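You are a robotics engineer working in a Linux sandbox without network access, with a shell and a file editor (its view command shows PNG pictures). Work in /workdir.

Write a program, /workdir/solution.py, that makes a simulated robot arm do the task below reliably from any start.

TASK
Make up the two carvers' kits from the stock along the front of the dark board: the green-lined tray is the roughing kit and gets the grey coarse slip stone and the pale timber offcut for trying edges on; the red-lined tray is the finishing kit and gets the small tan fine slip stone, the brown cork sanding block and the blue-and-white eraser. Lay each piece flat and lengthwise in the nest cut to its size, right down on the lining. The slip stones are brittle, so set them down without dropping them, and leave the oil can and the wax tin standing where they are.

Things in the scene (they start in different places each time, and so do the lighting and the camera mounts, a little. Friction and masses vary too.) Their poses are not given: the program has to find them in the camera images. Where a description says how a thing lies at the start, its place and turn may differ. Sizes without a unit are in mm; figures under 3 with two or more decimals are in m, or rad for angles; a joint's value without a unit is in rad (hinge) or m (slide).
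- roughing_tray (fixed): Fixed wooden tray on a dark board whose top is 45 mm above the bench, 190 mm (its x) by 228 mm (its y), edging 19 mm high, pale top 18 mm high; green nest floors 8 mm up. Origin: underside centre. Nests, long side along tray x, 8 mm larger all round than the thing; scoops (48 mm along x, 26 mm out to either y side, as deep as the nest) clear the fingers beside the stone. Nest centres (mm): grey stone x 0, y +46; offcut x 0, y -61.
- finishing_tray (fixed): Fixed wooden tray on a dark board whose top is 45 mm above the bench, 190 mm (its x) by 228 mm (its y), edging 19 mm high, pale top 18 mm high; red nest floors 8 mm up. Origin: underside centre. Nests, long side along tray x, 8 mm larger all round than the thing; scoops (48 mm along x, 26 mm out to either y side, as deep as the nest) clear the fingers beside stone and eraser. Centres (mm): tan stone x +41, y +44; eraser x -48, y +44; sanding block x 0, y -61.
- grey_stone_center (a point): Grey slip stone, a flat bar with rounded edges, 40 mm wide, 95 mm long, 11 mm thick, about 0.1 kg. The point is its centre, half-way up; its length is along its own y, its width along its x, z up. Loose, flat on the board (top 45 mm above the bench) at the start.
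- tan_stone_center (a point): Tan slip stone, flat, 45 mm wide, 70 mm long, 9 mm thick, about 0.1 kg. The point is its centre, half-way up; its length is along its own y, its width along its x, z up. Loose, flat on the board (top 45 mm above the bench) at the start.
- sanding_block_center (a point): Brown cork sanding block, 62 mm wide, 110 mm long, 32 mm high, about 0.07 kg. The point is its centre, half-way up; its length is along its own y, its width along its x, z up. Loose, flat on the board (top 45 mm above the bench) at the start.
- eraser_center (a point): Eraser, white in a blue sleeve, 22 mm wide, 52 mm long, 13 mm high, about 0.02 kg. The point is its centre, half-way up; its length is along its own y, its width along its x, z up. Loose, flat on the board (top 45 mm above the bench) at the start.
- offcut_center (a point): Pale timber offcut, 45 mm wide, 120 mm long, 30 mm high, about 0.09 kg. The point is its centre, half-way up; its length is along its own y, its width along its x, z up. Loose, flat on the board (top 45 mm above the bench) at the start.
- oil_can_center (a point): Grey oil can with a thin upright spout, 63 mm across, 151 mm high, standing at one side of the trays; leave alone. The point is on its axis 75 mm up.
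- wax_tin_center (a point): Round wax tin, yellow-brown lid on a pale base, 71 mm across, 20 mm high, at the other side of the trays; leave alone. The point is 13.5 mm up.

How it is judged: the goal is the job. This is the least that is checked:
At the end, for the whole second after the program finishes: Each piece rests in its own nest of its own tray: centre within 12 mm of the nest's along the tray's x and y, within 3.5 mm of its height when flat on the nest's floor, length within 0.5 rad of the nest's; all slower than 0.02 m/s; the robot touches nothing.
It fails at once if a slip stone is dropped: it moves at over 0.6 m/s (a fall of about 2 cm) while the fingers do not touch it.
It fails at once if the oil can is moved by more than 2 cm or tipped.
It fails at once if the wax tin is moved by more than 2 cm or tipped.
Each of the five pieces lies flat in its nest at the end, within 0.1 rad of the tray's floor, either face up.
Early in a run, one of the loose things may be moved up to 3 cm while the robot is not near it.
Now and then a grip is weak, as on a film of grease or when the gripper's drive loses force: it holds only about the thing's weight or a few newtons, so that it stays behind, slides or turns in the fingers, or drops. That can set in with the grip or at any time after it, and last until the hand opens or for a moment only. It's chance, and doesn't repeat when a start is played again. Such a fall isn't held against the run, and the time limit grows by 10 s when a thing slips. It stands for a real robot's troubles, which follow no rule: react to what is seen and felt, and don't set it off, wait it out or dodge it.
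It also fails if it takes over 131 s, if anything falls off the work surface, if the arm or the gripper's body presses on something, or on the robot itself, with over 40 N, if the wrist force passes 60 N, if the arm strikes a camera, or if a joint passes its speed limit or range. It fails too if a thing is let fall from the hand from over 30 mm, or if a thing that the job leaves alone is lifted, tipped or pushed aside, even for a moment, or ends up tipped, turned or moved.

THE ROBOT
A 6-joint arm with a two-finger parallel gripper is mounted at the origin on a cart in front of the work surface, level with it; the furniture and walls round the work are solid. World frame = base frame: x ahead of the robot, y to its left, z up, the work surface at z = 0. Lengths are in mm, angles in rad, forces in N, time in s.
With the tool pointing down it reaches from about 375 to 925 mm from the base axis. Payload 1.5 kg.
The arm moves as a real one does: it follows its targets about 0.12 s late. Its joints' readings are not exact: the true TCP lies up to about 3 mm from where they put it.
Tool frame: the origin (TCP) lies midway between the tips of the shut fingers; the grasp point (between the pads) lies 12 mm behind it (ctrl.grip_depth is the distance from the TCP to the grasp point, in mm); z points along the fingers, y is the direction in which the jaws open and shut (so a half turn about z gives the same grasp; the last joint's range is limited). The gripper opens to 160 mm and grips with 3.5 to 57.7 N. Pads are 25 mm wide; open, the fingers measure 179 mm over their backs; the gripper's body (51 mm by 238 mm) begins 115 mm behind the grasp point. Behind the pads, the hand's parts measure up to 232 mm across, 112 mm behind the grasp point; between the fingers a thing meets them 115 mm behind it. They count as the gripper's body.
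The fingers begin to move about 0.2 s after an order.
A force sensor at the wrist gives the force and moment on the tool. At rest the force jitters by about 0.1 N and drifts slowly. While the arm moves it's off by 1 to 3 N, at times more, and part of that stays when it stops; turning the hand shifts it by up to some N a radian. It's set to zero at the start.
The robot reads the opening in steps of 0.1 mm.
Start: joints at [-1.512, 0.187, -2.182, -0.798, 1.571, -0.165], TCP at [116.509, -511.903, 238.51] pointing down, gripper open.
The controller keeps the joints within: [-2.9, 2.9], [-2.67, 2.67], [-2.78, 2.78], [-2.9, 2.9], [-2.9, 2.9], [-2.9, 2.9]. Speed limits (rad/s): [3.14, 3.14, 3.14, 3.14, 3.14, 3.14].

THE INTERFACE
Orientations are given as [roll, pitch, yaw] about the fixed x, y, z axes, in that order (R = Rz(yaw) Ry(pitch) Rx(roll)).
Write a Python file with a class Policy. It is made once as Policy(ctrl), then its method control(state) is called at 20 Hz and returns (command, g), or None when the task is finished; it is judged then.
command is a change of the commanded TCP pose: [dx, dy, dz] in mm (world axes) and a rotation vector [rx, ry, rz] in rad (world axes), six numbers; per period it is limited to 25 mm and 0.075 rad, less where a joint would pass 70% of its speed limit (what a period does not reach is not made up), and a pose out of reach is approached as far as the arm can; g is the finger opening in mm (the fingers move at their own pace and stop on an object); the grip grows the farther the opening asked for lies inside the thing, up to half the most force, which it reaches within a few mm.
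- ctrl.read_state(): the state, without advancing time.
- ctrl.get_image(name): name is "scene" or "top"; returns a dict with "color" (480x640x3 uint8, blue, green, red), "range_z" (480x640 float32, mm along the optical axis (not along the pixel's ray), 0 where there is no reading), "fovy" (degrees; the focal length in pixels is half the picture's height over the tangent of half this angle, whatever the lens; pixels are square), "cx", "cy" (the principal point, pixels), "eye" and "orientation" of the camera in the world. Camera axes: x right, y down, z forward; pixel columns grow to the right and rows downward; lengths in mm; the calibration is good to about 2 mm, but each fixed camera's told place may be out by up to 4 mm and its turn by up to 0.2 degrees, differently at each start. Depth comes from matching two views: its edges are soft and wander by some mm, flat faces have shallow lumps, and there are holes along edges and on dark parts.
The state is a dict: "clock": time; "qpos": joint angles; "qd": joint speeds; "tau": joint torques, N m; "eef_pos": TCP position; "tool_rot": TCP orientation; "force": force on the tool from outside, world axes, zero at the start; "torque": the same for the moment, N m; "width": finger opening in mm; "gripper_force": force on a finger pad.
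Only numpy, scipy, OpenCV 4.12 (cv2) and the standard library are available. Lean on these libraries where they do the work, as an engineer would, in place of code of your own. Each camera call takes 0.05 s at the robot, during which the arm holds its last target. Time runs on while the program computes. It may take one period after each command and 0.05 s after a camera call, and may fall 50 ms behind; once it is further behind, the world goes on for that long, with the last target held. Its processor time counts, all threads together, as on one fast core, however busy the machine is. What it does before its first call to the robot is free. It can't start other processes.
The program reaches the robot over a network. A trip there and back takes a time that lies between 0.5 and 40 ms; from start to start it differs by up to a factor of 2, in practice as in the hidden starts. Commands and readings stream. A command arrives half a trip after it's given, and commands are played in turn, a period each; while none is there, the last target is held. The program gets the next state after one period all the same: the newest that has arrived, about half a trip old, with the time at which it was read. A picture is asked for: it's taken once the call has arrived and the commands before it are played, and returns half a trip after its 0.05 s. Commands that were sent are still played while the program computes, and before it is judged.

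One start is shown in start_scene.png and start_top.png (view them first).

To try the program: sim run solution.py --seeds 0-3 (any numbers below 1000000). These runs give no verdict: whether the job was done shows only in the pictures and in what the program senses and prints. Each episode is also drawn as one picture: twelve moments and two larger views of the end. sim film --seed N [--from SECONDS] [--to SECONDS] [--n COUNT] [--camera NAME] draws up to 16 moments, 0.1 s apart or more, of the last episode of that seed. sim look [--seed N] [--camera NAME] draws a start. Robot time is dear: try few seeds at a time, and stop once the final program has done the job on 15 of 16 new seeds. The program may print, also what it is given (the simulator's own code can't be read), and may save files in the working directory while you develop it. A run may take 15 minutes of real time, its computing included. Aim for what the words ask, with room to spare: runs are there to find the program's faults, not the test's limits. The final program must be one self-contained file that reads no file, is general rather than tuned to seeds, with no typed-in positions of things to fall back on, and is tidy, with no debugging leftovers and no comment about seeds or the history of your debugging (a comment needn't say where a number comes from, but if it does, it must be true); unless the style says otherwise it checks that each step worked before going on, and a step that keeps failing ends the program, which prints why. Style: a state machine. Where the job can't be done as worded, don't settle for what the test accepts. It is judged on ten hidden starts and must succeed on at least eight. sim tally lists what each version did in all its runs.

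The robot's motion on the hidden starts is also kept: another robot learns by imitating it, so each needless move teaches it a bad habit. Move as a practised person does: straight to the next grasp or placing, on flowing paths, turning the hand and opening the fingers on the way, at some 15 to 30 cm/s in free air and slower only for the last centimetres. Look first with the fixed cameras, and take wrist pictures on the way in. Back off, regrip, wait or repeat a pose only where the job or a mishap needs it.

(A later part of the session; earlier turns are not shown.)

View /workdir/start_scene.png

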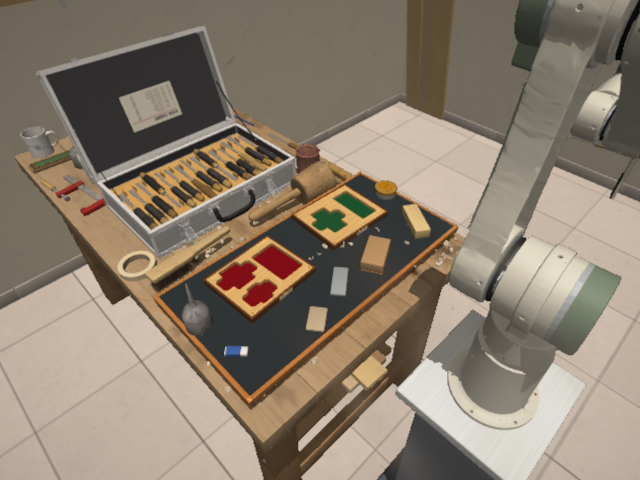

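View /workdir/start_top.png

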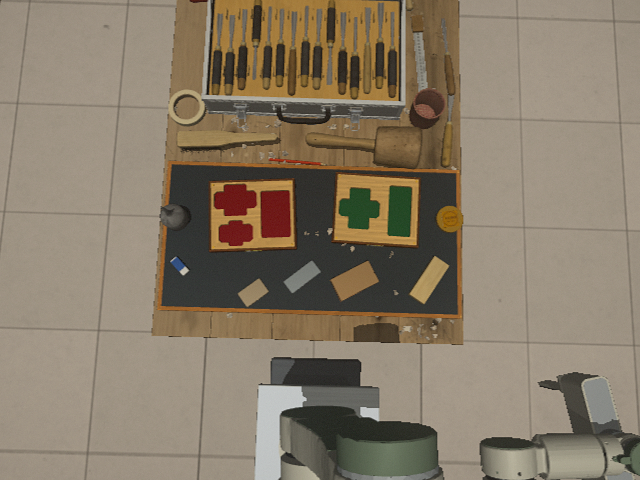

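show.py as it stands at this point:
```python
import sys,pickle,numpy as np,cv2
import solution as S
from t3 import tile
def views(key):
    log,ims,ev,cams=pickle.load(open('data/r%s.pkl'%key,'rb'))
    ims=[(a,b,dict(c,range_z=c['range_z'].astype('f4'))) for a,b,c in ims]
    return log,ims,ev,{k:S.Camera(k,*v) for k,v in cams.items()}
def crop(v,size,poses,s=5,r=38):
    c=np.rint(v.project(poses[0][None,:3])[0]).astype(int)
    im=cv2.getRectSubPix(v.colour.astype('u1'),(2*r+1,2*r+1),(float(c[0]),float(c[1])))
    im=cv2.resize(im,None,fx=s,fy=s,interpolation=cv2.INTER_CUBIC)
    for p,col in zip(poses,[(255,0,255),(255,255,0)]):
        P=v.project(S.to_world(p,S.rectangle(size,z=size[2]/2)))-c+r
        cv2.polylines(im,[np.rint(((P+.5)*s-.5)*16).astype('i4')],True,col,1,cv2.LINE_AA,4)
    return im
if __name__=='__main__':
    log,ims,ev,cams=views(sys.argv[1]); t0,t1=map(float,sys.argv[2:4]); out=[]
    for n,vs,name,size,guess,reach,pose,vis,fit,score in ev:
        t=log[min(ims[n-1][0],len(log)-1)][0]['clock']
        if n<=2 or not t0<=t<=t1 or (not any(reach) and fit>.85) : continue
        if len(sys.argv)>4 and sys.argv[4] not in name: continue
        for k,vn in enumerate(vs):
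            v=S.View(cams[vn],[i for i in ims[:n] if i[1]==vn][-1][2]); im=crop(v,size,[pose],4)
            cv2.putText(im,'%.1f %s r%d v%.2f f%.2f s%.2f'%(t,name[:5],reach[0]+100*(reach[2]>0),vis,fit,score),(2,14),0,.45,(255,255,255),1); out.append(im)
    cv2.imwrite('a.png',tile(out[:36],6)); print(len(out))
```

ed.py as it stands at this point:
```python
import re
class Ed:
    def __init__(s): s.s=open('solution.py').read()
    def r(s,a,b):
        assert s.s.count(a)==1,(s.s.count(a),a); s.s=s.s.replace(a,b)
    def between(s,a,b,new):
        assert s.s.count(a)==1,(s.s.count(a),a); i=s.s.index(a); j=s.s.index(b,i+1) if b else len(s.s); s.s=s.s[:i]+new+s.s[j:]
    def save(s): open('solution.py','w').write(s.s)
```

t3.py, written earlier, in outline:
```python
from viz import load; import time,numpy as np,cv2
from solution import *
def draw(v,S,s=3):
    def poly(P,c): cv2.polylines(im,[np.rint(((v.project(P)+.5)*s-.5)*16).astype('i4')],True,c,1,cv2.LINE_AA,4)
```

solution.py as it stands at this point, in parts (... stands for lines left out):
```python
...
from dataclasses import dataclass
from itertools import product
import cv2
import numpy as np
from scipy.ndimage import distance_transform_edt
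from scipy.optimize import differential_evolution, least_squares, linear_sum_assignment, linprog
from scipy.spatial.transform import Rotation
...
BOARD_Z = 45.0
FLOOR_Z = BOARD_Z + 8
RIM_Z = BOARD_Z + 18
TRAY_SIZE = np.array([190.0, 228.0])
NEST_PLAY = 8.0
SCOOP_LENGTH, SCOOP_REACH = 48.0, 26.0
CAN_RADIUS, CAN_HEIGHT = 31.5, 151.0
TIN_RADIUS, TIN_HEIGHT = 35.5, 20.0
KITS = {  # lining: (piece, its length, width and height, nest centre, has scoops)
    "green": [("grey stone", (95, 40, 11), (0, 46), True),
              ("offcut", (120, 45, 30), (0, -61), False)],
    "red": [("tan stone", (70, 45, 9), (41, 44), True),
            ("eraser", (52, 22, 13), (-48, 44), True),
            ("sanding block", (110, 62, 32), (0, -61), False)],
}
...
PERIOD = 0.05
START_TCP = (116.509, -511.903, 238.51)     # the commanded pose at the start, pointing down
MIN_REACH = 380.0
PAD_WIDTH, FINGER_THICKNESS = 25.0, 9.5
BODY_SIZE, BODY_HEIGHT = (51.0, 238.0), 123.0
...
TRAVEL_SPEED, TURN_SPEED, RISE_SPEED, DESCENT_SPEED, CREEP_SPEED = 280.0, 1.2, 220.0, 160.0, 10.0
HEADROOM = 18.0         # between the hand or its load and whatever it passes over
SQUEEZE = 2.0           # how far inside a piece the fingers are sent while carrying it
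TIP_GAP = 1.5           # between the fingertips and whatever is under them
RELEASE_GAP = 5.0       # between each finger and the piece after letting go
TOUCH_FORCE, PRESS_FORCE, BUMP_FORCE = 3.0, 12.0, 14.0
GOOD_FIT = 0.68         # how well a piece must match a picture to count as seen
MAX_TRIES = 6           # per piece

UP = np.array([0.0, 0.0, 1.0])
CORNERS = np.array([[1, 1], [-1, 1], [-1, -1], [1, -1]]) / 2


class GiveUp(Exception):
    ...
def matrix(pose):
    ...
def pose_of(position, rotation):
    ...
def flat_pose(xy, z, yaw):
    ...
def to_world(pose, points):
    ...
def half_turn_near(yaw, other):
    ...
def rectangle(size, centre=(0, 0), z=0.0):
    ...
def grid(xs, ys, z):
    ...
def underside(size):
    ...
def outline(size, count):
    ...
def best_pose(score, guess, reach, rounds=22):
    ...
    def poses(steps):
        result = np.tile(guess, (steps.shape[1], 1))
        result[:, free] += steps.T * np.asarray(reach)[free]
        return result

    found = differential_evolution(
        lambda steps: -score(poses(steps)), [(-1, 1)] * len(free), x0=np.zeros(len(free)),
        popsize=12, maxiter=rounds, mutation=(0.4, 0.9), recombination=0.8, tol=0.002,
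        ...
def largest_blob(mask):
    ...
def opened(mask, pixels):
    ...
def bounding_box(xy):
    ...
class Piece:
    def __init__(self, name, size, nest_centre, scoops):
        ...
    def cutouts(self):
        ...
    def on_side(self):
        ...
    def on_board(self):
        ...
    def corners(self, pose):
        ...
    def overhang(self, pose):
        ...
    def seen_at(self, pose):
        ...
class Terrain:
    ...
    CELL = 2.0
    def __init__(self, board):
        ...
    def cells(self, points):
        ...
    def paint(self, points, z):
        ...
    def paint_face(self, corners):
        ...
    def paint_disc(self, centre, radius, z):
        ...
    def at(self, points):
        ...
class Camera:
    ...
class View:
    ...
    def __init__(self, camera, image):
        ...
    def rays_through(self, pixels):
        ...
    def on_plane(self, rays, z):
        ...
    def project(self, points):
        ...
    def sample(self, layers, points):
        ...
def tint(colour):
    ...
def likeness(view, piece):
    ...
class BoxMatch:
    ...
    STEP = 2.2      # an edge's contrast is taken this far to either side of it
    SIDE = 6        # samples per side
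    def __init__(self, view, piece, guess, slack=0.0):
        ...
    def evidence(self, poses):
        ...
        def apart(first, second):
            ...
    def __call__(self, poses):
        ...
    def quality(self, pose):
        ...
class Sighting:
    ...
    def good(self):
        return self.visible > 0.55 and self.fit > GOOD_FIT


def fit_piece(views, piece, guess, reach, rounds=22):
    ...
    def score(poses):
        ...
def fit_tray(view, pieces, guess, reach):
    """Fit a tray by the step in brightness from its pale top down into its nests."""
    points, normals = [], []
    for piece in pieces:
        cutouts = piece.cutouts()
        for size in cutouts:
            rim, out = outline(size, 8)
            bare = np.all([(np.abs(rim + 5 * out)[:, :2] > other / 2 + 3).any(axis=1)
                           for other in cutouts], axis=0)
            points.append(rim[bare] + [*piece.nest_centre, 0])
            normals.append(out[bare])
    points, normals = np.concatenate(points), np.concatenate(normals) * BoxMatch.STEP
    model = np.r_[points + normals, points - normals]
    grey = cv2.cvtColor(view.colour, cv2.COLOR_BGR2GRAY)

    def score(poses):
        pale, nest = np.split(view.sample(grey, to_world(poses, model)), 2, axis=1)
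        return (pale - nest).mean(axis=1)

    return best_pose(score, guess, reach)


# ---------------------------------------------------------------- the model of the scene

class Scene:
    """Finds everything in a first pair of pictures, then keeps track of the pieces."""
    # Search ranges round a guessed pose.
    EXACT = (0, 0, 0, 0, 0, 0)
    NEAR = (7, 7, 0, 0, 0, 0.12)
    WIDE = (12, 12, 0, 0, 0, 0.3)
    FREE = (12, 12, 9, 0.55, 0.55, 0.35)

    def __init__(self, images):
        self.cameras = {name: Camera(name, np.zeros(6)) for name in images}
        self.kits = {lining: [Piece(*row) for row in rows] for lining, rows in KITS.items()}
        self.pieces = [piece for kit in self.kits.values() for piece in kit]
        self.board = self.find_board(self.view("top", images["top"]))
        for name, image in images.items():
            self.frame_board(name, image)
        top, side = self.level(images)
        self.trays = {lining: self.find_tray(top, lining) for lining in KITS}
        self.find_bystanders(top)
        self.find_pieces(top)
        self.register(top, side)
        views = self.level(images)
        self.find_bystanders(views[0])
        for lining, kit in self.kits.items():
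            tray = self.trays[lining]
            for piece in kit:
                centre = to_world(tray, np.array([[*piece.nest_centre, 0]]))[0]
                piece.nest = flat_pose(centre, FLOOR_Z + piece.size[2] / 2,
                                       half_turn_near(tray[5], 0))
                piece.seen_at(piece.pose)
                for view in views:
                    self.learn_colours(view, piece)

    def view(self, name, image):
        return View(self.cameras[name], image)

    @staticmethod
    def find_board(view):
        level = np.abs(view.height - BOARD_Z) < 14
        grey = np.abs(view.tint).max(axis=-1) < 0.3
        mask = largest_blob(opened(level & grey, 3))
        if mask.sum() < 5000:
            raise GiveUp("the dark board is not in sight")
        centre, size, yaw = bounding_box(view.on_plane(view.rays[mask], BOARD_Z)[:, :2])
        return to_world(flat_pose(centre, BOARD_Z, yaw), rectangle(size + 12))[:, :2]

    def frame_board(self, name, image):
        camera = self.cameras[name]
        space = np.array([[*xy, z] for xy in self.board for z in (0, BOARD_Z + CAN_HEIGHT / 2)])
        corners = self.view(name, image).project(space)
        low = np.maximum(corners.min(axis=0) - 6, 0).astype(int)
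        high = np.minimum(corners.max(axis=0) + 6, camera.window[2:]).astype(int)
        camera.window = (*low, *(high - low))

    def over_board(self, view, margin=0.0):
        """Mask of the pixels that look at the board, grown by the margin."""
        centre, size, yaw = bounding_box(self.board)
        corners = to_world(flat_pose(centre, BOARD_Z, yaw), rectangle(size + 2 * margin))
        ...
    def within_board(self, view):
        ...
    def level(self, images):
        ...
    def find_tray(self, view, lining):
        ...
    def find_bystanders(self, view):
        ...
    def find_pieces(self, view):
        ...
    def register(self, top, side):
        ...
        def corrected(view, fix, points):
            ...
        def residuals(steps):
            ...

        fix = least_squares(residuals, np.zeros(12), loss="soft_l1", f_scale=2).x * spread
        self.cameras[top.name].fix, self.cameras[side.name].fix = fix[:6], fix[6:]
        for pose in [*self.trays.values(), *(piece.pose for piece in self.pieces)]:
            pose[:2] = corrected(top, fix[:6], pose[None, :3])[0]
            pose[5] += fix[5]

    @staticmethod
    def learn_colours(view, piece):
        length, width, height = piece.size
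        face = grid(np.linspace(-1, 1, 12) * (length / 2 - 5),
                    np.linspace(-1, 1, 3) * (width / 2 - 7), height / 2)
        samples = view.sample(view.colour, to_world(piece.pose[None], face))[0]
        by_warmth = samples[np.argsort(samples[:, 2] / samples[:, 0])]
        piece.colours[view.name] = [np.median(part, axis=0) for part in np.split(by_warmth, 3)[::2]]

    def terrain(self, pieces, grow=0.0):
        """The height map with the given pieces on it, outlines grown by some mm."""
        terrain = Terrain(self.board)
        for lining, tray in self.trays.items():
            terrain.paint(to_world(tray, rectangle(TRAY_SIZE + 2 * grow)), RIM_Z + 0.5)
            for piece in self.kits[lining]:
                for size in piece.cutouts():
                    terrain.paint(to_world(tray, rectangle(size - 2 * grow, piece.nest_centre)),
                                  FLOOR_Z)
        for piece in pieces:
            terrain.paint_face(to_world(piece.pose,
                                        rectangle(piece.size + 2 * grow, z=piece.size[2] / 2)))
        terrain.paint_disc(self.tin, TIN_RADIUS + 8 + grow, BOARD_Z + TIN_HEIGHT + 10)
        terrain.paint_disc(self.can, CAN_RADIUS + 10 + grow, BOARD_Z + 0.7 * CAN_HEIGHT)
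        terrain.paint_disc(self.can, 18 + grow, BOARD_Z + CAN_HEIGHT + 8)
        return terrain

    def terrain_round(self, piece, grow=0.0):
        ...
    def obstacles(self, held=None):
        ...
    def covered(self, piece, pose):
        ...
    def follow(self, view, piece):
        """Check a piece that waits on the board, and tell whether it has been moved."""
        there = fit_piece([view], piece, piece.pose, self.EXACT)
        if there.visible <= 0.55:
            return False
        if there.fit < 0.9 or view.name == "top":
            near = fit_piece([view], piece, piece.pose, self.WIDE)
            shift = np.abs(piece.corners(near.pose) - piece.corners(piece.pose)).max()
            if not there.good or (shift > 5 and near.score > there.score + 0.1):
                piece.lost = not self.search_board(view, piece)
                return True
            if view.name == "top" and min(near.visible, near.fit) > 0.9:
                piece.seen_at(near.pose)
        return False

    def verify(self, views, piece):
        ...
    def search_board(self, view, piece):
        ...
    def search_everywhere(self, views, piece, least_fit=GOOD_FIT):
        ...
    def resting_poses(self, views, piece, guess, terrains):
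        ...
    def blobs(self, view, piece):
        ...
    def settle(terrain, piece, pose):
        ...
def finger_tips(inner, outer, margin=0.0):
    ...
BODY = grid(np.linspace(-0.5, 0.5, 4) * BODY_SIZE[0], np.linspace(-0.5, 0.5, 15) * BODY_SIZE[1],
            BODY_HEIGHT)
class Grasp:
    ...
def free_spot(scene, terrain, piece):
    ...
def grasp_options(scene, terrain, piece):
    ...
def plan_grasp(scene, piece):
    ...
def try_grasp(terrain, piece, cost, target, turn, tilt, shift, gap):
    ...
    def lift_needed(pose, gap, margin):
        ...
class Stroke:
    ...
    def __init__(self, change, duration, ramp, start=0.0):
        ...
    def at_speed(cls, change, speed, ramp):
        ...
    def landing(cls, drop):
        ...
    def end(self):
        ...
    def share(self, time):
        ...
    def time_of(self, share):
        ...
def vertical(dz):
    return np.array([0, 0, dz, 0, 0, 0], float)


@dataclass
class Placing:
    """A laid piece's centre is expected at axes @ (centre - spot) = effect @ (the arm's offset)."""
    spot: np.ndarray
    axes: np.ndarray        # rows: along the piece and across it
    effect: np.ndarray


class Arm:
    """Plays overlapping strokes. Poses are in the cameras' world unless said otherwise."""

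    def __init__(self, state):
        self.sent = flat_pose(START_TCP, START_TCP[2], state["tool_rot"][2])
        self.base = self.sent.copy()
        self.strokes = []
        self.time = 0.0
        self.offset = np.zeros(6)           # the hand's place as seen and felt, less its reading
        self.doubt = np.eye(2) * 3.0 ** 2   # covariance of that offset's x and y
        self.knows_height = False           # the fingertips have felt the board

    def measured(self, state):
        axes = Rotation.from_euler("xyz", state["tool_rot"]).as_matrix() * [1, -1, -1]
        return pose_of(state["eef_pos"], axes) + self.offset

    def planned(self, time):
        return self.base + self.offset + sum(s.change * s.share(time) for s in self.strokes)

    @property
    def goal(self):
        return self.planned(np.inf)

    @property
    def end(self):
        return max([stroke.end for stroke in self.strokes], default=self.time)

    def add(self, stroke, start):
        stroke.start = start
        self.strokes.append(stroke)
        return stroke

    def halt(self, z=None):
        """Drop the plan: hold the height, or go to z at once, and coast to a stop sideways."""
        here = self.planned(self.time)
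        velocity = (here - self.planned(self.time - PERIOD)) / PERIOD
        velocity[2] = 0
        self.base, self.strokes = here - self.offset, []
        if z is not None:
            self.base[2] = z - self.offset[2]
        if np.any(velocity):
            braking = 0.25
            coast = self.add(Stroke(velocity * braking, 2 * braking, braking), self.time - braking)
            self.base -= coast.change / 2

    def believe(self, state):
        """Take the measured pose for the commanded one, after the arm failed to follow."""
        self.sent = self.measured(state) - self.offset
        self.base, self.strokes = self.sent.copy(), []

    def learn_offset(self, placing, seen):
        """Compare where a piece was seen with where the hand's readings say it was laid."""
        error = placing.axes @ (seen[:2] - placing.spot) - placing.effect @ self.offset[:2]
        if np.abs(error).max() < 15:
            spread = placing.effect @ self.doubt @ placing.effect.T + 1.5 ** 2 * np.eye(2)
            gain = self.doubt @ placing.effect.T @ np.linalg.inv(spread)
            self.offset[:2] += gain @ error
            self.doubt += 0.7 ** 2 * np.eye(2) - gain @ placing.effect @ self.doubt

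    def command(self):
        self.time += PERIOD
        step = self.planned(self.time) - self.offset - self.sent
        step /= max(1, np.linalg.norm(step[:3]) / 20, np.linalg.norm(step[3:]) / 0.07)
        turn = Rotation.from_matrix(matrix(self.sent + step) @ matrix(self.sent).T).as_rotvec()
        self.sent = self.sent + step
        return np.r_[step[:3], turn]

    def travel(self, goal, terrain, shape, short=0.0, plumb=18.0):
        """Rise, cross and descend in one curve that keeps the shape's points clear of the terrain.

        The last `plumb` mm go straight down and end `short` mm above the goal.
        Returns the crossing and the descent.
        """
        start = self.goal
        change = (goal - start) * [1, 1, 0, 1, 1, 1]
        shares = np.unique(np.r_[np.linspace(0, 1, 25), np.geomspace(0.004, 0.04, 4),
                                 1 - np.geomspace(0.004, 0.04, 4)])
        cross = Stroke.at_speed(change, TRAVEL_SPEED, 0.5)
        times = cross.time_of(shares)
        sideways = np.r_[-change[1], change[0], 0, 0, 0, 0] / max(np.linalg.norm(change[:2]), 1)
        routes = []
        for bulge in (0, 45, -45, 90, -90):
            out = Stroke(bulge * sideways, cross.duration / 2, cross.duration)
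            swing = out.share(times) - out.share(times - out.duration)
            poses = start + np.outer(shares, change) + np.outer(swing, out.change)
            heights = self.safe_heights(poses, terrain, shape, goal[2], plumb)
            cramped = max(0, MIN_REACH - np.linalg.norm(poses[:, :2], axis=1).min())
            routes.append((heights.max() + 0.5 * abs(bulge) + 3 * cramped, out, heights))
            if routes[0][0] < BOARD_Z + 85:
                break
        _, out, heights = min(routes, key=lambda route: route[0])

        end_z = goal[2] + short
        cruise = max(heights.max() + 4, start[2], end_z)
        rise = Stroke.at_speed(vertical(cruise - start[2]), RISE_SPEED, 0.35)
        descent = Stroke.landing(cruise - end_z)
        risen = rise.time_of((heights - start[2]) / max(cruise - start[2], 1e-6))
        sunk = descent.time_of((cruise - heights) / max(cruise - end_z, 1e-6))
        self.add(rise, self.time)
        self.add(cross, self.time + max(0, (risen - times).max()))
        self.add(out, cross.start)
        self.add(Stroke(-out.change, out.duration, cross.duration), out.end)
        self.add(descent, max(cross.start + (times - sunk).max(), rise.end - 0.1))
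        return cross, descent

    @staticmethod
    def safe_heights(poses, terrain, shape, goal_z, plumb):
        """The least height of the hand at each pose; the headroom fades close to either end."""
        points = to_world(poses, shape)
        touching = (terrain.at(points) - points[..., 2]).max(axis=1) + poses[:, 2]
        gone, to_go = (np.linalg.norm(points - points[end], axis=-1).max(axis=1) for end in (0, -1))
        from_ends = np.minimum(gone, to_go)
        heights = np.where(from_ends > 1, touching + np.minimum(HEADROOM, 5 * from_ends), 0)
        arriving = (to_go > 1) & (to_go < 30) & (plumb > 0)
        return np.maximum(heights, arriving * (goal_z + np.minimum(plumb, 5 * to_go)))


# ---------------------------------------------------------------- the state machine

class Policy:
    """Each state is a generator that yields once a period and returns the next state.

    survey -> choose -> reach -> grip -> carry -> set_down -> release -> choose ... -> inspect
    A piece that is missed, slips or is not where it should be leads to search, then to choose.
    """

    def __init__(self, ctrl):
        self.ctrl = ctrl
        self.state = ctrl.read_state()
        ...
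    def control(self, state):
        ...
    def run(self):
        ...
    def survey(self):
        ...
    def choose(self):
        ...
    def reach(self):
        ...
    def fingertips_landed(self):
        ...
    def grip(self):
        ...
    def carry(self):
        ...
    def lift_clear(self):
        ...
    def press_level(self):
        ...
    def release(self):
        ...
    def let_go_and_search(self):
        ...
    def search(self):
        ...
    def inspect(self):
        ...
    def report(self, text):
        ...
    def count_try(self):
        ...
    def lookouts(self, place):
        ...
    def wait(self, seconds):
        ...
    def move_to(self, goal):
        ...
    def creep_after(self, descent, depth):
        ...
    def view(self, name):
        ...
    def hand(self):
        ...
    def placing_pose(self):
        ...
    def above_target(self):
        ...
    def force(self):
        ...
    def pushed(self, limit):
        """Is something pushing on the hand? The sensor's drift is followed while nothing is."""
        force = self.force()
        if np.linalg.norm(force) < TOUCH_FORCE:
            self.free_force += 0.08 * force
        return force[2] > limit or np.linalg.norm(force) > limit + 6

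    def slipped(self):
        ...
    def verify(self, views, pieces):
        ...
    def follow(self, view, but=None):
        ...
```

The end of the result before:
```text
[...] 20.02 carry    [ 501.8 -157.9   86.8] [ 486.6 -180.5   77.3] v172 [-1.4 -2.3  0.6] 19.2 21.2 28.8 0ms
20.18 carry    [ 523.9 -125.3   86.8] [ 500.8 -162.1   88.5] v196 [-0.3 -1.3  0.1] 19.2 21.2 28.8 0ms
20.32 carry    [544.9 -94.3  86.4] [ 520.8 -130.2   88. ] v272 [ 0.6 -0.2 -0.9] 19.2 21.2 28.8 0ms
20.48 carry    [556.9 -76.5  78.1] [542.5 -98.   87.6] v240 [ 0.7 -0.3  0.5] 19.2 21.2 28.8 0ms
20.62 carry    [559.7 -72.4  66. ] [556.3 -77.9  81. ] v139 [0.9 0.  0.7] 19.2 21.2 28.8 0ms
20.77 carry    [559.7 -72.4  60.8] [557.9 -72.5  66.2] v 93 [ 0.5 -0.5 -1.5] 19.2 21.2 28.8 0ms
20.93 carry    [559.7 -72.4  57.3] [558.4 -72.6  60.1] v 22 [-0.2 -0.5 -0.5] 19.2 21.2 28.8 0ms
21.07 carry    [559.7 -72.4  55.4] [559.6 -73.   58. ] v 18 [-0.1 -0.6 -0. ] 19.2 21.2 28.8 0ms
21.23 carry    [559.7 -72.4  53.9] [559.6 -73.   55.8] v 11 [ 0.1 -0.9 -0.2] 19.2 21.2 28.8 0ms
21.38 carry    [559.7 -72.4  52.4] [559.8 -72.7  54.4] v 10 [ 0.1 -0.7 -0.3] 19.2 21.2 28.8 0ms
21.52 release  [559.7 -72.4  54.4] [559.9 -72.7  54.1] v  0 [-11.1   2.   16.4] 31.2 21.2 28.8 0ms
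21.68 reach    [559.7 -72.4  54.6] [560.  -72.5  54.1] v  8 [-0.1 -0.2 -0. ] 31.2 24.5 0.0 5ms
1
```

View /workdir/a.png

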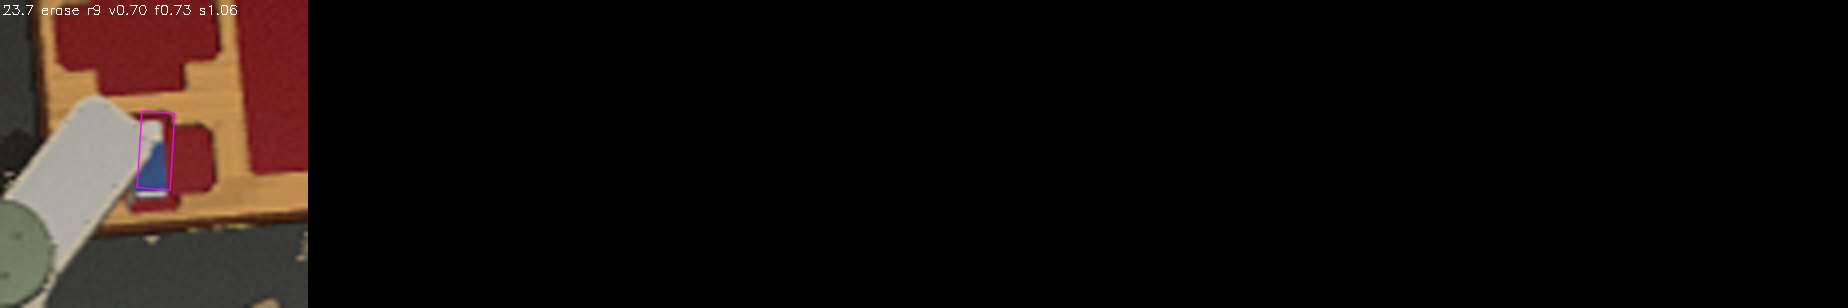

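```bash
cd /workdir; cat > t7.py <<'E'
import sys,glob,numpy as np,cv2,pickle,os,solution as S
from show import *
np.set_printoptions(precision=1,suppress=True,linewidth=200)
E={}; EB={}
for f in sorted(glob.glob('data/r*.pkl')):
    try: log,ims,ev,cams=views(f[6:-4])
    except Exception: continue
    sc=S.Scene({n:i for _,n,i in ims[:2]}); ims=ims[:38]
    rel=[i for i in range(1,len(log)) if log[i][1]=='release' and log[i-1][1]!='release']
    V=[(k,sc.view(n,im)) for k,n,im in ims if n=='top']
    VS=[(k,sc.view(n,im)) for k,n,im in ims[2:] if n=='scene' and log[min(k,len(log)-1)][1]=='reach']
    for p in sc.pieces:
        near=[i for i in rel if np.linalg.norm(log[i][2][:2]-p.nest[:2])<19 and log[i][2][2]<75]
        gr=[i for i in range(len(log)) if log[i][1]=='grip' and np.linalg.norm(log[i][2][:2]-p.pose[:2])<8]
        for k,v in VS:
            if gr and k<gr[0]:
                s=S.fit_piece([v],p,p.pose+[4,-5,0,0,0,.1],sc.WIDE)
                if s.good: EB.setdefault(p.name,[]).append(np.abs(s.pose-p.pose)[:2].max())
        if not near: continue
        R=[S.fit_piece([v],p,p.nest,(9,9,0,0,0,.2)) for k,v in V if k>near[-1]]
        R=[r for r in R if r.visible>.65]
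        if len(R)<3: continue
        m=np.median([r.pose for r in R],axis=0)
        for r in R: E.setdefault(p.name,[]).append((np.abs(r.pose-m)[:2].max(),r.fit,r.visible))
for k,v in E.items():
    v=np.array(v); print('%14s'%k,len(v),'worst',np.sort(v[:,0])[-5:],'vis',v[np.argsort(v[:,0])[-3:],2].round(2).tolist(),'minfit',np.sort(v[:,1])[:3].round(2).tolist(),'| scene',len(EB[k]),'med %.1f'%np.median(EB[k]),np.sort(EB[k])[-5:])
E
python3 t7.py; cp solution.py keep.py; python3 - <<'E'
from ed import Ed
e=Ed()
e.r('''        level = 1 / (1 + ((height''','''        top *= 0.4 + 0.6 * like[:, :count]
        level = 1 / (1 + ((height''')
e.save()
E
echo; python3 t7.py; cp solution.py keepA.py;  python3 - <<'E'
from ed import Ed
e=Ed()
e.r("np.clip(0.3 * height, 4.5, 9)","(9 if height > 25 else 3.5)")
e.save()
E
echo; python3 t7.py
```

```text
    grey stone 30 worst [0.1 0.2 0.2 0.3 0.5] vis [1.0, 1.0, 0.83] minfit [1.0, 1.0, 1.0] | scene 29 med 1.2 [1.5 1.5 1.7 2.3 3.6]
        offcut 30 worst [0.2 0.2 0.2 0.4 0.5] vis [1.0, 1.0, 1.0] minfit [1.0, 1.0, 1.0] | scene 49 med 0.4 [0.9 1.2 1.2 1.4 1.8]
        eraser 42 worst [3.3 3.3 3.4 3.4 5.3] vis [1.0, 1.0, 0.7] minfit [0.71, 0.71, 0.73] | scene 41 med 1.4 [2.2 2.4 2.7 2.7 7. ]
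 sanding block 30 worst [0.1 0.2 0.2 0.2 0.3] vis [1.0, 1.0, 1.0] minfit [0.96, 0.96, 0.96] | scene 32 med 0.8 [1.6 1.6 1.8 1.8 2.1]
     tan stone 26 worst [0.2 0.2 0.3 0.3 0.9] vis [1.0, 1.0, 0.75] minfit [1.0, 1.0, 1.0] | scene 55 med 0.8 [1.7 1.7 1.9 2.3 2.5]

    grey stone 30 worst [0.2 0.2 0.2 0.3 0.4] vis [1.0, 1.0, 0.83] minfit [1.0, 1.0, 1.0] | scene 29 med 1.2 [1.7 1.7 1.8 2.2 3.6]
        offcut 30 worst [0.2 0.2 0.2 0.4 0.5] vis [1.0, 1.0, 1.0] minfit [1.0, 1.0, 1.0] | scene 49 med 0.5 [1.1 1.1 1.1 1.3 1.8]
        eraser 40 worst [0.2 0.2 0.3 0.8 1.4] vis [1.0, 1.0, 1.0] minfit [0.71, 0.71, 0.71] | scene 41 med 2.8 [4.7 4.7 4.7 5.  7. ]
 sanding block 30 worst [0.1 0.2 0.2 0.2 0.3] vis [1.0, 1.0, 1.0] minfit [0.92, 0.96, 0.96] | scene 32 med 0.8 [1.7 1.8 1.8 1.8 2.6]
     tan stone 26 worst [0.1 0.2 0.2 0.2 0.7] vis [1.0, 1.0, 0.75] minfit [1.0, 1.0, 1.0] | scene 55 med 0.8 [1.6 1.6 1.7 2.4 2.5]

    grey stone 30 worst [0.2 0.3 0.3 0.3 0.4] vis [1.0, 1.0, 0.83] minfit [1.0, 1.0, 1.0] | scene 29 med 1.2 [1.6 1.6 1.8 2.2 3.7]
        offcut 30 worst [0.2 0.2 0.2 0.2 0.4] vis [1.0, 1.0, 1.0] minfit [1.0, 1.0, 1.0] | scene 49 med 0.5 [1.  1.1 1.2 1.7 1.8]
        eraser 40 worst [0.4 0.5 0.9 1.1 1.6] vis [1.0, 1.0, 1.0] minfit [0.71, 0.71, 0.75] | scene 41 med 2.2 [5.2 5.2 5.2 5.5 6.9]
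 sanding block 30 worst [0.2 0.2 0.2 0.2 0.3] vis [1.0, 1.0, 1.0] minfit [0.96, 0.96, 0.96] | scene 32 med 0.8 [1.5 1.5 1.6 1.6 1.9]
     tan stone 26 worst [0.2 0.2 0.2 0.3 0.3] vis [1.0, 1.0, 0.75] minfit [1.0, 1.0, 1.0] | scene 55 med 0.9 [1.9 1.9 2.  2.3 2.7]
```

```bash
cd /workdir; cp keep.py solution.py; python3 - <<'E'
from ed import Ed
e=Ed()
e.r('''        top = np.sqrt(np.clip(apart''','''        if self.thin:       # its side is too low to be mistaken for its top, which may be two-tone
            face = inner
        top = np.sqrt(np.clip(apart''')
e.r("        self.low_weight =","        self.thin = height < 25\n        self.low_weight =")
e.r("[np.median(part, axis=0) for part in np.split(by_warmth, 3)[::2]]","np.linspace(*[np.median(part, axis=0) for part in np.split(by_warmth, 3)[::2]], 3)")
e.save()
E
python3 t7.py; cp solution.py keepB.py; python3 - <<'E'
from ed import Ed
e=Ed()
e.r('''        level = 1 / (1 + ((height''','''        top *= 0.6 + 0.4 * like[:, :count]
        level = 1 / (1 + ((height''')
e.save()
E
echo; python3 t7.py
```

```text
    grey stone 30 worst [0.2 0.2 0.2 0.3 0.4] vis [1.0, 1.0, 0.83] minfit [1.0, 1.0, 1.0] | scene 29 med 1.3 [1.5 1.5 1.7 2.  3.8]
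        offcut 30 worst [0.2 0.2 0.2 0.3 0.4] vis [1.0, 1.0, 1.0] minfit [1.0, 1.0, 1.0] | scene 49 med 0.4 [0.9 1.2 1.3 1.5 1.7]
        eraser 41 worst [0.2 0.3 0.4 0.5 4.4] vis [1.0, 0.66, 1.0] minfit [0.8, 0.83, 0.84] | scene 41 med 0.6 [1.2 1.2 1.3 1.9 2.3]
 sanding block 30 worst [0.1 0.2 0.2 0.2 0.3] vis [1.0, 1.0, 1.0] minfit [0.96, 0.96, 0.96] | scene 32 med 0.7 [1.5 1.6 1.6 1.8 2. ]
     tan stone 26 worst [0.2 0.2 0.3 0.3 0.4] vis [1.0, 1.0, 0.75] minfit [1.0, 1.0, 1.0] | scene 55 med 0.9 [1.9 1.9 2.1 2.5 2.5]

    grey stone 30 worst [0.2 0.2 0.2 0.4 0.4] vis [1.0, 0.83, 1.0] minfit [1.0, 1.0, 1.0] | scene 29 med 1.3 [1.5 1.5 1.7 2.2 3.8]
        offcut 30 worst [0.2 0.3 0.4 0.4 0.6] vis [1.0, 1.0, 1.0] minfit [1.0, 1.0, 1.0] | scene 49 med 0.4 [1.1 1.2 1.3 1.5 2. ]
        eraser 40 worst [0.1 0.1 0.2 0.2 0.4] vis [1.0, 1.0, 1.0] minfit [0.83, 0.84, 0.88] | scene 41 med 0.5 [1.4 1.6 2.1 2.2 6.8]
 sanding block 30 worst [0.1 0.1 0.1 0.1 0.2] vis [1.0, 1.0, 1.0] minfit [0.96, 0.96, 0.96] | scene 32 med 0.8 [1.5 1.6 1.8 1.8 2.2]
     tan stone 26 worst [0.2 0.2 0.2 0.3 0.7] vis [1.0, 1.0, 0.76] minfit [1.0, 1.0, 1.0] | scene 55 med 0.9 [1.8 1.8 1.9 2.2 2.6]
```

```bash
cd /workdir; python3 - <<'E'
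from ed import Ed
e=Ed()
e.r("popsize=12","popsize=18 if len(free) < 4 else 12")
e.r("self.visible > 0.55 and","self.visible > LEAST_VISIBLE and")
e.r("if there.visible <= 0.55:","if there.visible <= LEAST_VISIBLE:")
e.r("MAX_TRIES = 6 ","LEAST_VISIBLE = 0.45    # and how much of its outline must show\nMAX_TRIES = 6 ")
e.between("    @staticmethod\n    def learn_colours","    def terrain(self",'''    @staticmethod
    def learn_colours(view, piece):
        """Note the range of colours on the piece's top, from coolest to warmest."""
        length, width, height = piece.size
        face = to_world(piece.pose[None], grid(np.linspace(-1, 1, 12) * (length / 2 - 5),
                                               np.linspace(-1, 1, 3) * (width / 2 - 7), height / 2))
        in_sight = view.sample(view.height, face)[0] < face[0, :, 2] + 9
        if in_sight.mean() < 0.6 and piece.colours:
            piece.colours[view.name] = piece.colours["top"]
            return
        samples = view.sample(view.colour, face)[0]
        if piece.colours:
            samples = samples[in_sight]
        coolest, _, warmest = np.array_split(samples[np.argsort(samples[:, 2] / (samples[:, 0] + 1))], 3)
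        piece.colours[view.name] = np.linspace(np.median(coolest, axis=0), np.median(warmest, axis=0), 3)

''')
e.r('''        if np.linalg.norm(force) < TOUCH_FORCE:
            self.free_force += 0.08 * force
''','''        if np.linalg.norm(force) < limit * 0.7:
            self.free_force += 0.08 * force
''')
e.r("grip -> carry -> set_down -> release -> choose ... -> inspect\n    A piece that is missed, slips or is not where it should be leads to search, then to choose.",
"grip -> carry -> release -> choose ... -> inspect\n    A touch that comes too soon leads to fingertips_landed, lift_clear or press_level.\n    A piece that is missed, slips or is not where it should be leads to search, then to choose.")
e.r("        self.sent = self.sent + step\n","        self.sent = self.sent + step\n")
e.r("Poses are in the cameras' world unless said otherwise.","Poses are in the cameras' world; `sent` and `base` in the arm's.")
e.save()
E
python3 t7.py; cat > survey.py <<'E'
import sys,pickle,os,numpy as np
sys.path.insert(0,'/workdir')
import solution as S
class Policy:
    def __init__(s,c):
        ims={n:c.get_image(n) for n in('top','scene')}
        key='%d'%(ims['top']['eye'][0]*100)
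        pickle.dump({n:dict(i,range_z=i['range_z'].astype('f2')) for n,i in ims.items()},open('/workdir/data/s%s.pkl'%key,'wb'))
    def control(s,st): return None
E
sim run survey.py --seeds 100-131 | tail -1; ls data/s* | wc -l
```

```bash
cd /workdir; cat > t8.py <<'E'
import glob,pickle,time,numpy as np,cv2
from solution import *
from t3 import draw,tile
np.set_printoptions(precision=1,suppress=True,linewidth=200)
out=[]
for f in sorted(glob.glob('data/s*.pkl')):
    d={n:dict(i,range_z=i['range_z'].astype('f4')) for n,i in pickle.load(open(f,'rb')).items()}
    t=time.process_time()
    try: S=Scene(d)
    except Exception as x: print(f,'FAIL',repr(x)); out.append(d['top']['color'][130:350,130:500]); continue
    t=time.process_time()-t
    V=[S.view(n,d[n]) for n in d]
    q=np.array([[(s.fit,s.visible) for s in (fit_piece([v],p,p.pose,S.EXACT) for v in V)] for p in S.pieces])
    G=[plan_grasp(S,p) for p in S.pieces]
    print(f[5:],'%.2f'%t,'fit',q[...,0].min(0).round(2).tolist(),'vis',q[...,1].min(0).round(2).tolist(),'can',S.can,'tin',S.tin,'fix',S.cameras['top'].fix[:3],[None if g is None else int(g.cost) for g in G],np.array([t[5] for t in S.trays.values()]).round(2).tolist())
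    out.append(draw(V[0],S,1.4))
cv2.imwrite('a.png',tile(out,4))
E
python3 t8.py
```

View /workdir/a.png

```text
    grey stone 30 worst [0.2 0.2 0.2 0.2 0.4] vis [1.0, 1.0, 0.83] minfit [1.0, 1.0, 1.0] | scene 29 med 1.2 [1.7 1.7 1.9 2.4 3.9]
        offcut 30 worst [0.2 0.2 0.2 0.6 0.6] vis [1.0, 1.0, 1.0] minfit [1.0, 1.0, 1.0] | scene 49 med 0.5 [1.  1.1 1.4 1.6 1.6]
        eraser 41 worst [0.2 0.2 0.3 0.5 5.1] vis [1.0, 0.66, 1.0] minfit [0.8, 0.83, 0.83] | scene 41 med 0.6 [1.2 1.7 2.1 2.3 7. ]
 sanding block 30 worst [0.1 0.1 0.2 0.3 0.4] vis [1.0, 1.0, 1.0] minfit [0.92, 0.96, 0.96] | scene 33 med 0.8 [1.6 1.6 1.7 2.1 2.2]
     tan stone 26 worst [0.1 0.2 0.2 0.2 0.9] vis [1.0, 1.0, 0.75] minfit [1.0, 1.0, 1.0] | scene 55 med 0.9 [2.  2.  2.  2.3 2.7]
32 run
32
```

```text
s28946.pkl 0.30 fit [1.0, 1.0] vis [1.0, 1.0] can [ 611.  -321.2] tin [618.9 385.4] fix [0.5 0.8 0.9] [0, 0, 0, 0, 0] [-0.15, -0.11]
s29007.pkl 0.28 fit [1.0, 1.0] vis [1.0, 0.8] can [569.9 389.7] tin [ 591.4 -298.9] fix [-0.7  1.8  0. ] [0, 0, 0, 0, 0] [0.05, -0.06]
s29133.pkl 0.29 fit [1.0, 1.0] vis [1.0, 0.94] can [ 553.1 -326.3] tin [568.1 383.8] fix [-0.2  1.1  1. ] [0, 0, 0, 0, 0] [-0.03, -0.13]
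s29395.pkl 0.27 fit [1.0, 1.0] vis [1.0, 0.88] can [ 610.  -325.8] tin [591.  389.6] fix [-0.8  0.7 -0.6] [0, 0, 0, 0, 0] [-0.04, 0.09]
s29854.pkl 0.29 fit [1.0, 1.0] vis [1.0, 1.0] can [ 579.1 -320.6] tin [599.5 389.1] fix [0.6 0.8 1. ] [0, 0, 0, 0, 0] [-0.09, 0.11]
s29892.pkl 0.29 fit [1.0, 1.0] vis [1.0, 1.0] can [ 567.2 -325.2] tin [581.9 384.9] fix [-0.2  0.7 -0.5] [0, 0, 0, 0, 0] [0.1, 0.09]
s29989.pkl 0.26 fit [1.0, 0.92] vis [1.0, 1.0] can [ 620.5 -323.3] tin [560.9 383.6] fix [-0.3  0.8 -0.1] [0, 0, 0, 0, 0] [-0.12, -0.02]
s30030.pkl 0.27 fit [1.0, 1.0] vis [1.0, 0.95] can [572.3 385.6] tin [ 572.2 -324. ] fix [-1.7  0.6  0.8] [0, 0, 0, 0, 0] [0.08, -0.06]
s30103.pkl 0.31 fit [1.0, 1.0] vis [0.95, 1.0] can [ 572.8 -325.1] tin [562.1 385. ] fix [ 1.   0.5 -0.5] [0, 0, 0, 0, 0] [0.02, -0.05]
s30197.pkl 0.32 fit [1.0, 1.0] vis [1.0, 1.0] can [575.9 352.5] tin [ 580.8 -328.5] fix [0.2 2.6 0.1] [0, 0, 0, 0, 0] [-0.07, -0.05]
s30212.pkl 0.27 fit [1.0, 1.0] vis [1.0, 0.88] can [ 615.2 -320.8] tin [588.5 385.2] fix [-1.5 -1.8 -0.7] [0, 0, 0, 0, 0] [-0.02, -0.08]
s30345.pkl 0.27 fit [1.0, 0.97] vis [1.0, 0.7] can [589.8 388.8] tin [ 569.7 -325.4] fix [-0.  -1.1 -0.3] [0, 0, 0, 0, 0] [-0.14, 0.02]
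s30393.pkl 0.27 fit [1.0, 0.72] vis [0.86, 0.67] can [607.6 388.3] tin [ 565.7 -321. ] fix [-1.4 -1.3 -0.4] [21, 0, 0, 0, 0] [-0.15, 0.04]
s30404.pkl 0.32 fit [0.96, 1.0] vis [1.0, 1.0] can [588.4 392.9] tin [ 586.2 -321.8] fix [-0.3  1.   0.3] [0, 0, 18, 0, 0] [0.1, 0.11]
s30786.pkl 0.28 fit [1.0, 1.0] vis [1.0, 1.0] can [587.2 381.2] tin [ 552.7 -330.5] fix [ 0.4 -0.3 -0. ] [0, 0, 0, 0, 0] [-0.15, -0.08]
s30856.pkl 0.27 fit [1.0, 1.0] vis [1.0, 1.0] can [ 597.4 -320.8] tin [597.  391.8] fix [-0.8 -2.2 -0.2] [0, 3, 0, 0, 0] [-0.09, 0.04]
s30929.pkl 0.27 fit [1.0, 1.0] vis [1.0, 1.0] can [ 564.2 -323.9] tin [567.1 386.3] fix [-1.2 -2.3 -0.6] [0, 0, 0, 0, 12] [-0.03, -0.15]
s31028.pkl 0.28 fit [1.0, 0.97] vis [1.0, 1.0] can [552.6 390.4] tin [ 579.5 -326.5] fix [ 1.   2.  -0.1] [0, 0, 0, 0, 0] [-0.07, 0.09]
s31039.pkl 0.31 fit [1.0, 1.0] vis [1.0, 0.92] can [599.4 385.2] tin [ 558.7 -324.2] fix [-0.4  0.4 -0.3] [18, 0, 0, 0, 0] [-0.13, -0.03]
s31168.pkl 0.30 fit [1.0, 1.0] vis [1.0, 1.0] can [606.6 390.5] tin [ 620.6 -323.8] fix [-1.6  1.4  1.3] [0, 0, 0, 0, 0] [-0.1, -0.09]
s31314.pkl 0.27 fit [1.0, 0.97] vis [1.0, 0.8] can [ 594.3 -319.2] tin [612.5 389.4] fix [-1.5 -0.7 -0.3] [0, 6, 0, 0, 0] [-0.11, -0.09]
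s31500.pkl 0.27 fit [1.0, 1.0] vis [1.0, 1.0] can [572.9 386.3] tin [ 589.4 -310.5] fix [-0.  -0.4  0.2] [0, 0, 0, 0, 0] [0.09, -0.1]
s31771.pkl 0.26 fit [1.0, 1.0] vis [1.0, 1.0] can [ 577.4 -319.4] tin [602.9 372. ] fix [-1.3 -0.2 -0.7] [0, 6, 0, 0, 0] [0.01, -0.06]
s32066.pkl 0.26 fit [1.0, 1.0] vis [1.0, 1.0] can [ 556.8 -323.5] tin [610.7 385.7] fix [-0.1  0.8  0.9] [0, 0, 0, 0, 0] [0.03, -0.04]
s32434.pkl 0.30 fit [1.0, 1.0] vis [1.0, 1.0] can [ 598.1 -317.4] tin [595.2 391. ] fix [-0.6  0.3  0.4] [0, 0, 0, 0, 12] [-0.15, -0.06]
s32602.pkl 0.28 fit [1.0, 1.0] vis [1.0, 1.0] can [ 562.3 -324.6] tin [558.9 393.1] fix [-1.3 -0.9 -0.9] [0, 0, 0, 0, 0] [0.09, -0.07]
s32626.pkl 0.28 fit [0.96, 0.86] vis [1.0, 1.0] can [ 608.3 -321.8] tin [578.1 384.3] fix [-0.4  1.   0.5] [0, 0, 0, 0, 3] [-0.01, -0.09]
s32647.pkl 0.26 fit [1.0, 1.0] vis [1.0, 0.9] can [595.5 387.5] tin [ 603.9 -327.6] fix [ 0.6 -0.8 -0.7] [0, 0, 0, 0, 0] [0.09, 0.12]
s32816.pkl 0.27 fit [1.0, 1.0] vis [1.0, 1.0] can [620.1 391. ] tin [ 572.6 -323.2] fix [-1.5 -0.8 -1.3] [0, 0, 0, 0, 0] [0.02, -0.0]
s32841.pkl 0.28 fit [1.0, 1.0] vis [0.96, 0.89] can [562.4 387.5] tin [ 559.1 -330.8] fix [-1.2  0.4  0.8] [0, 0, 0, 0, 0] [0.12, -0.02]
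s32962.pkl 0.26 fit [1.0, 1.0] vis [0.92, 0.71] can [548.4 387. ] tin [ 637.5 -299.6] fix [-1.1 -0.6 -0.8] [0, 0, 0, 0, 0] [-0.02, 0.08]
s33207.pkl 0.26 fit [1.0, 1.0] vis [1.0, 1.0] can [ 608.4 -317.7] tin [607.6 391. ] fix [-1.6  0.2  0.5] [0, 0, 0, 0, 0] [0.05, -0.1]
```

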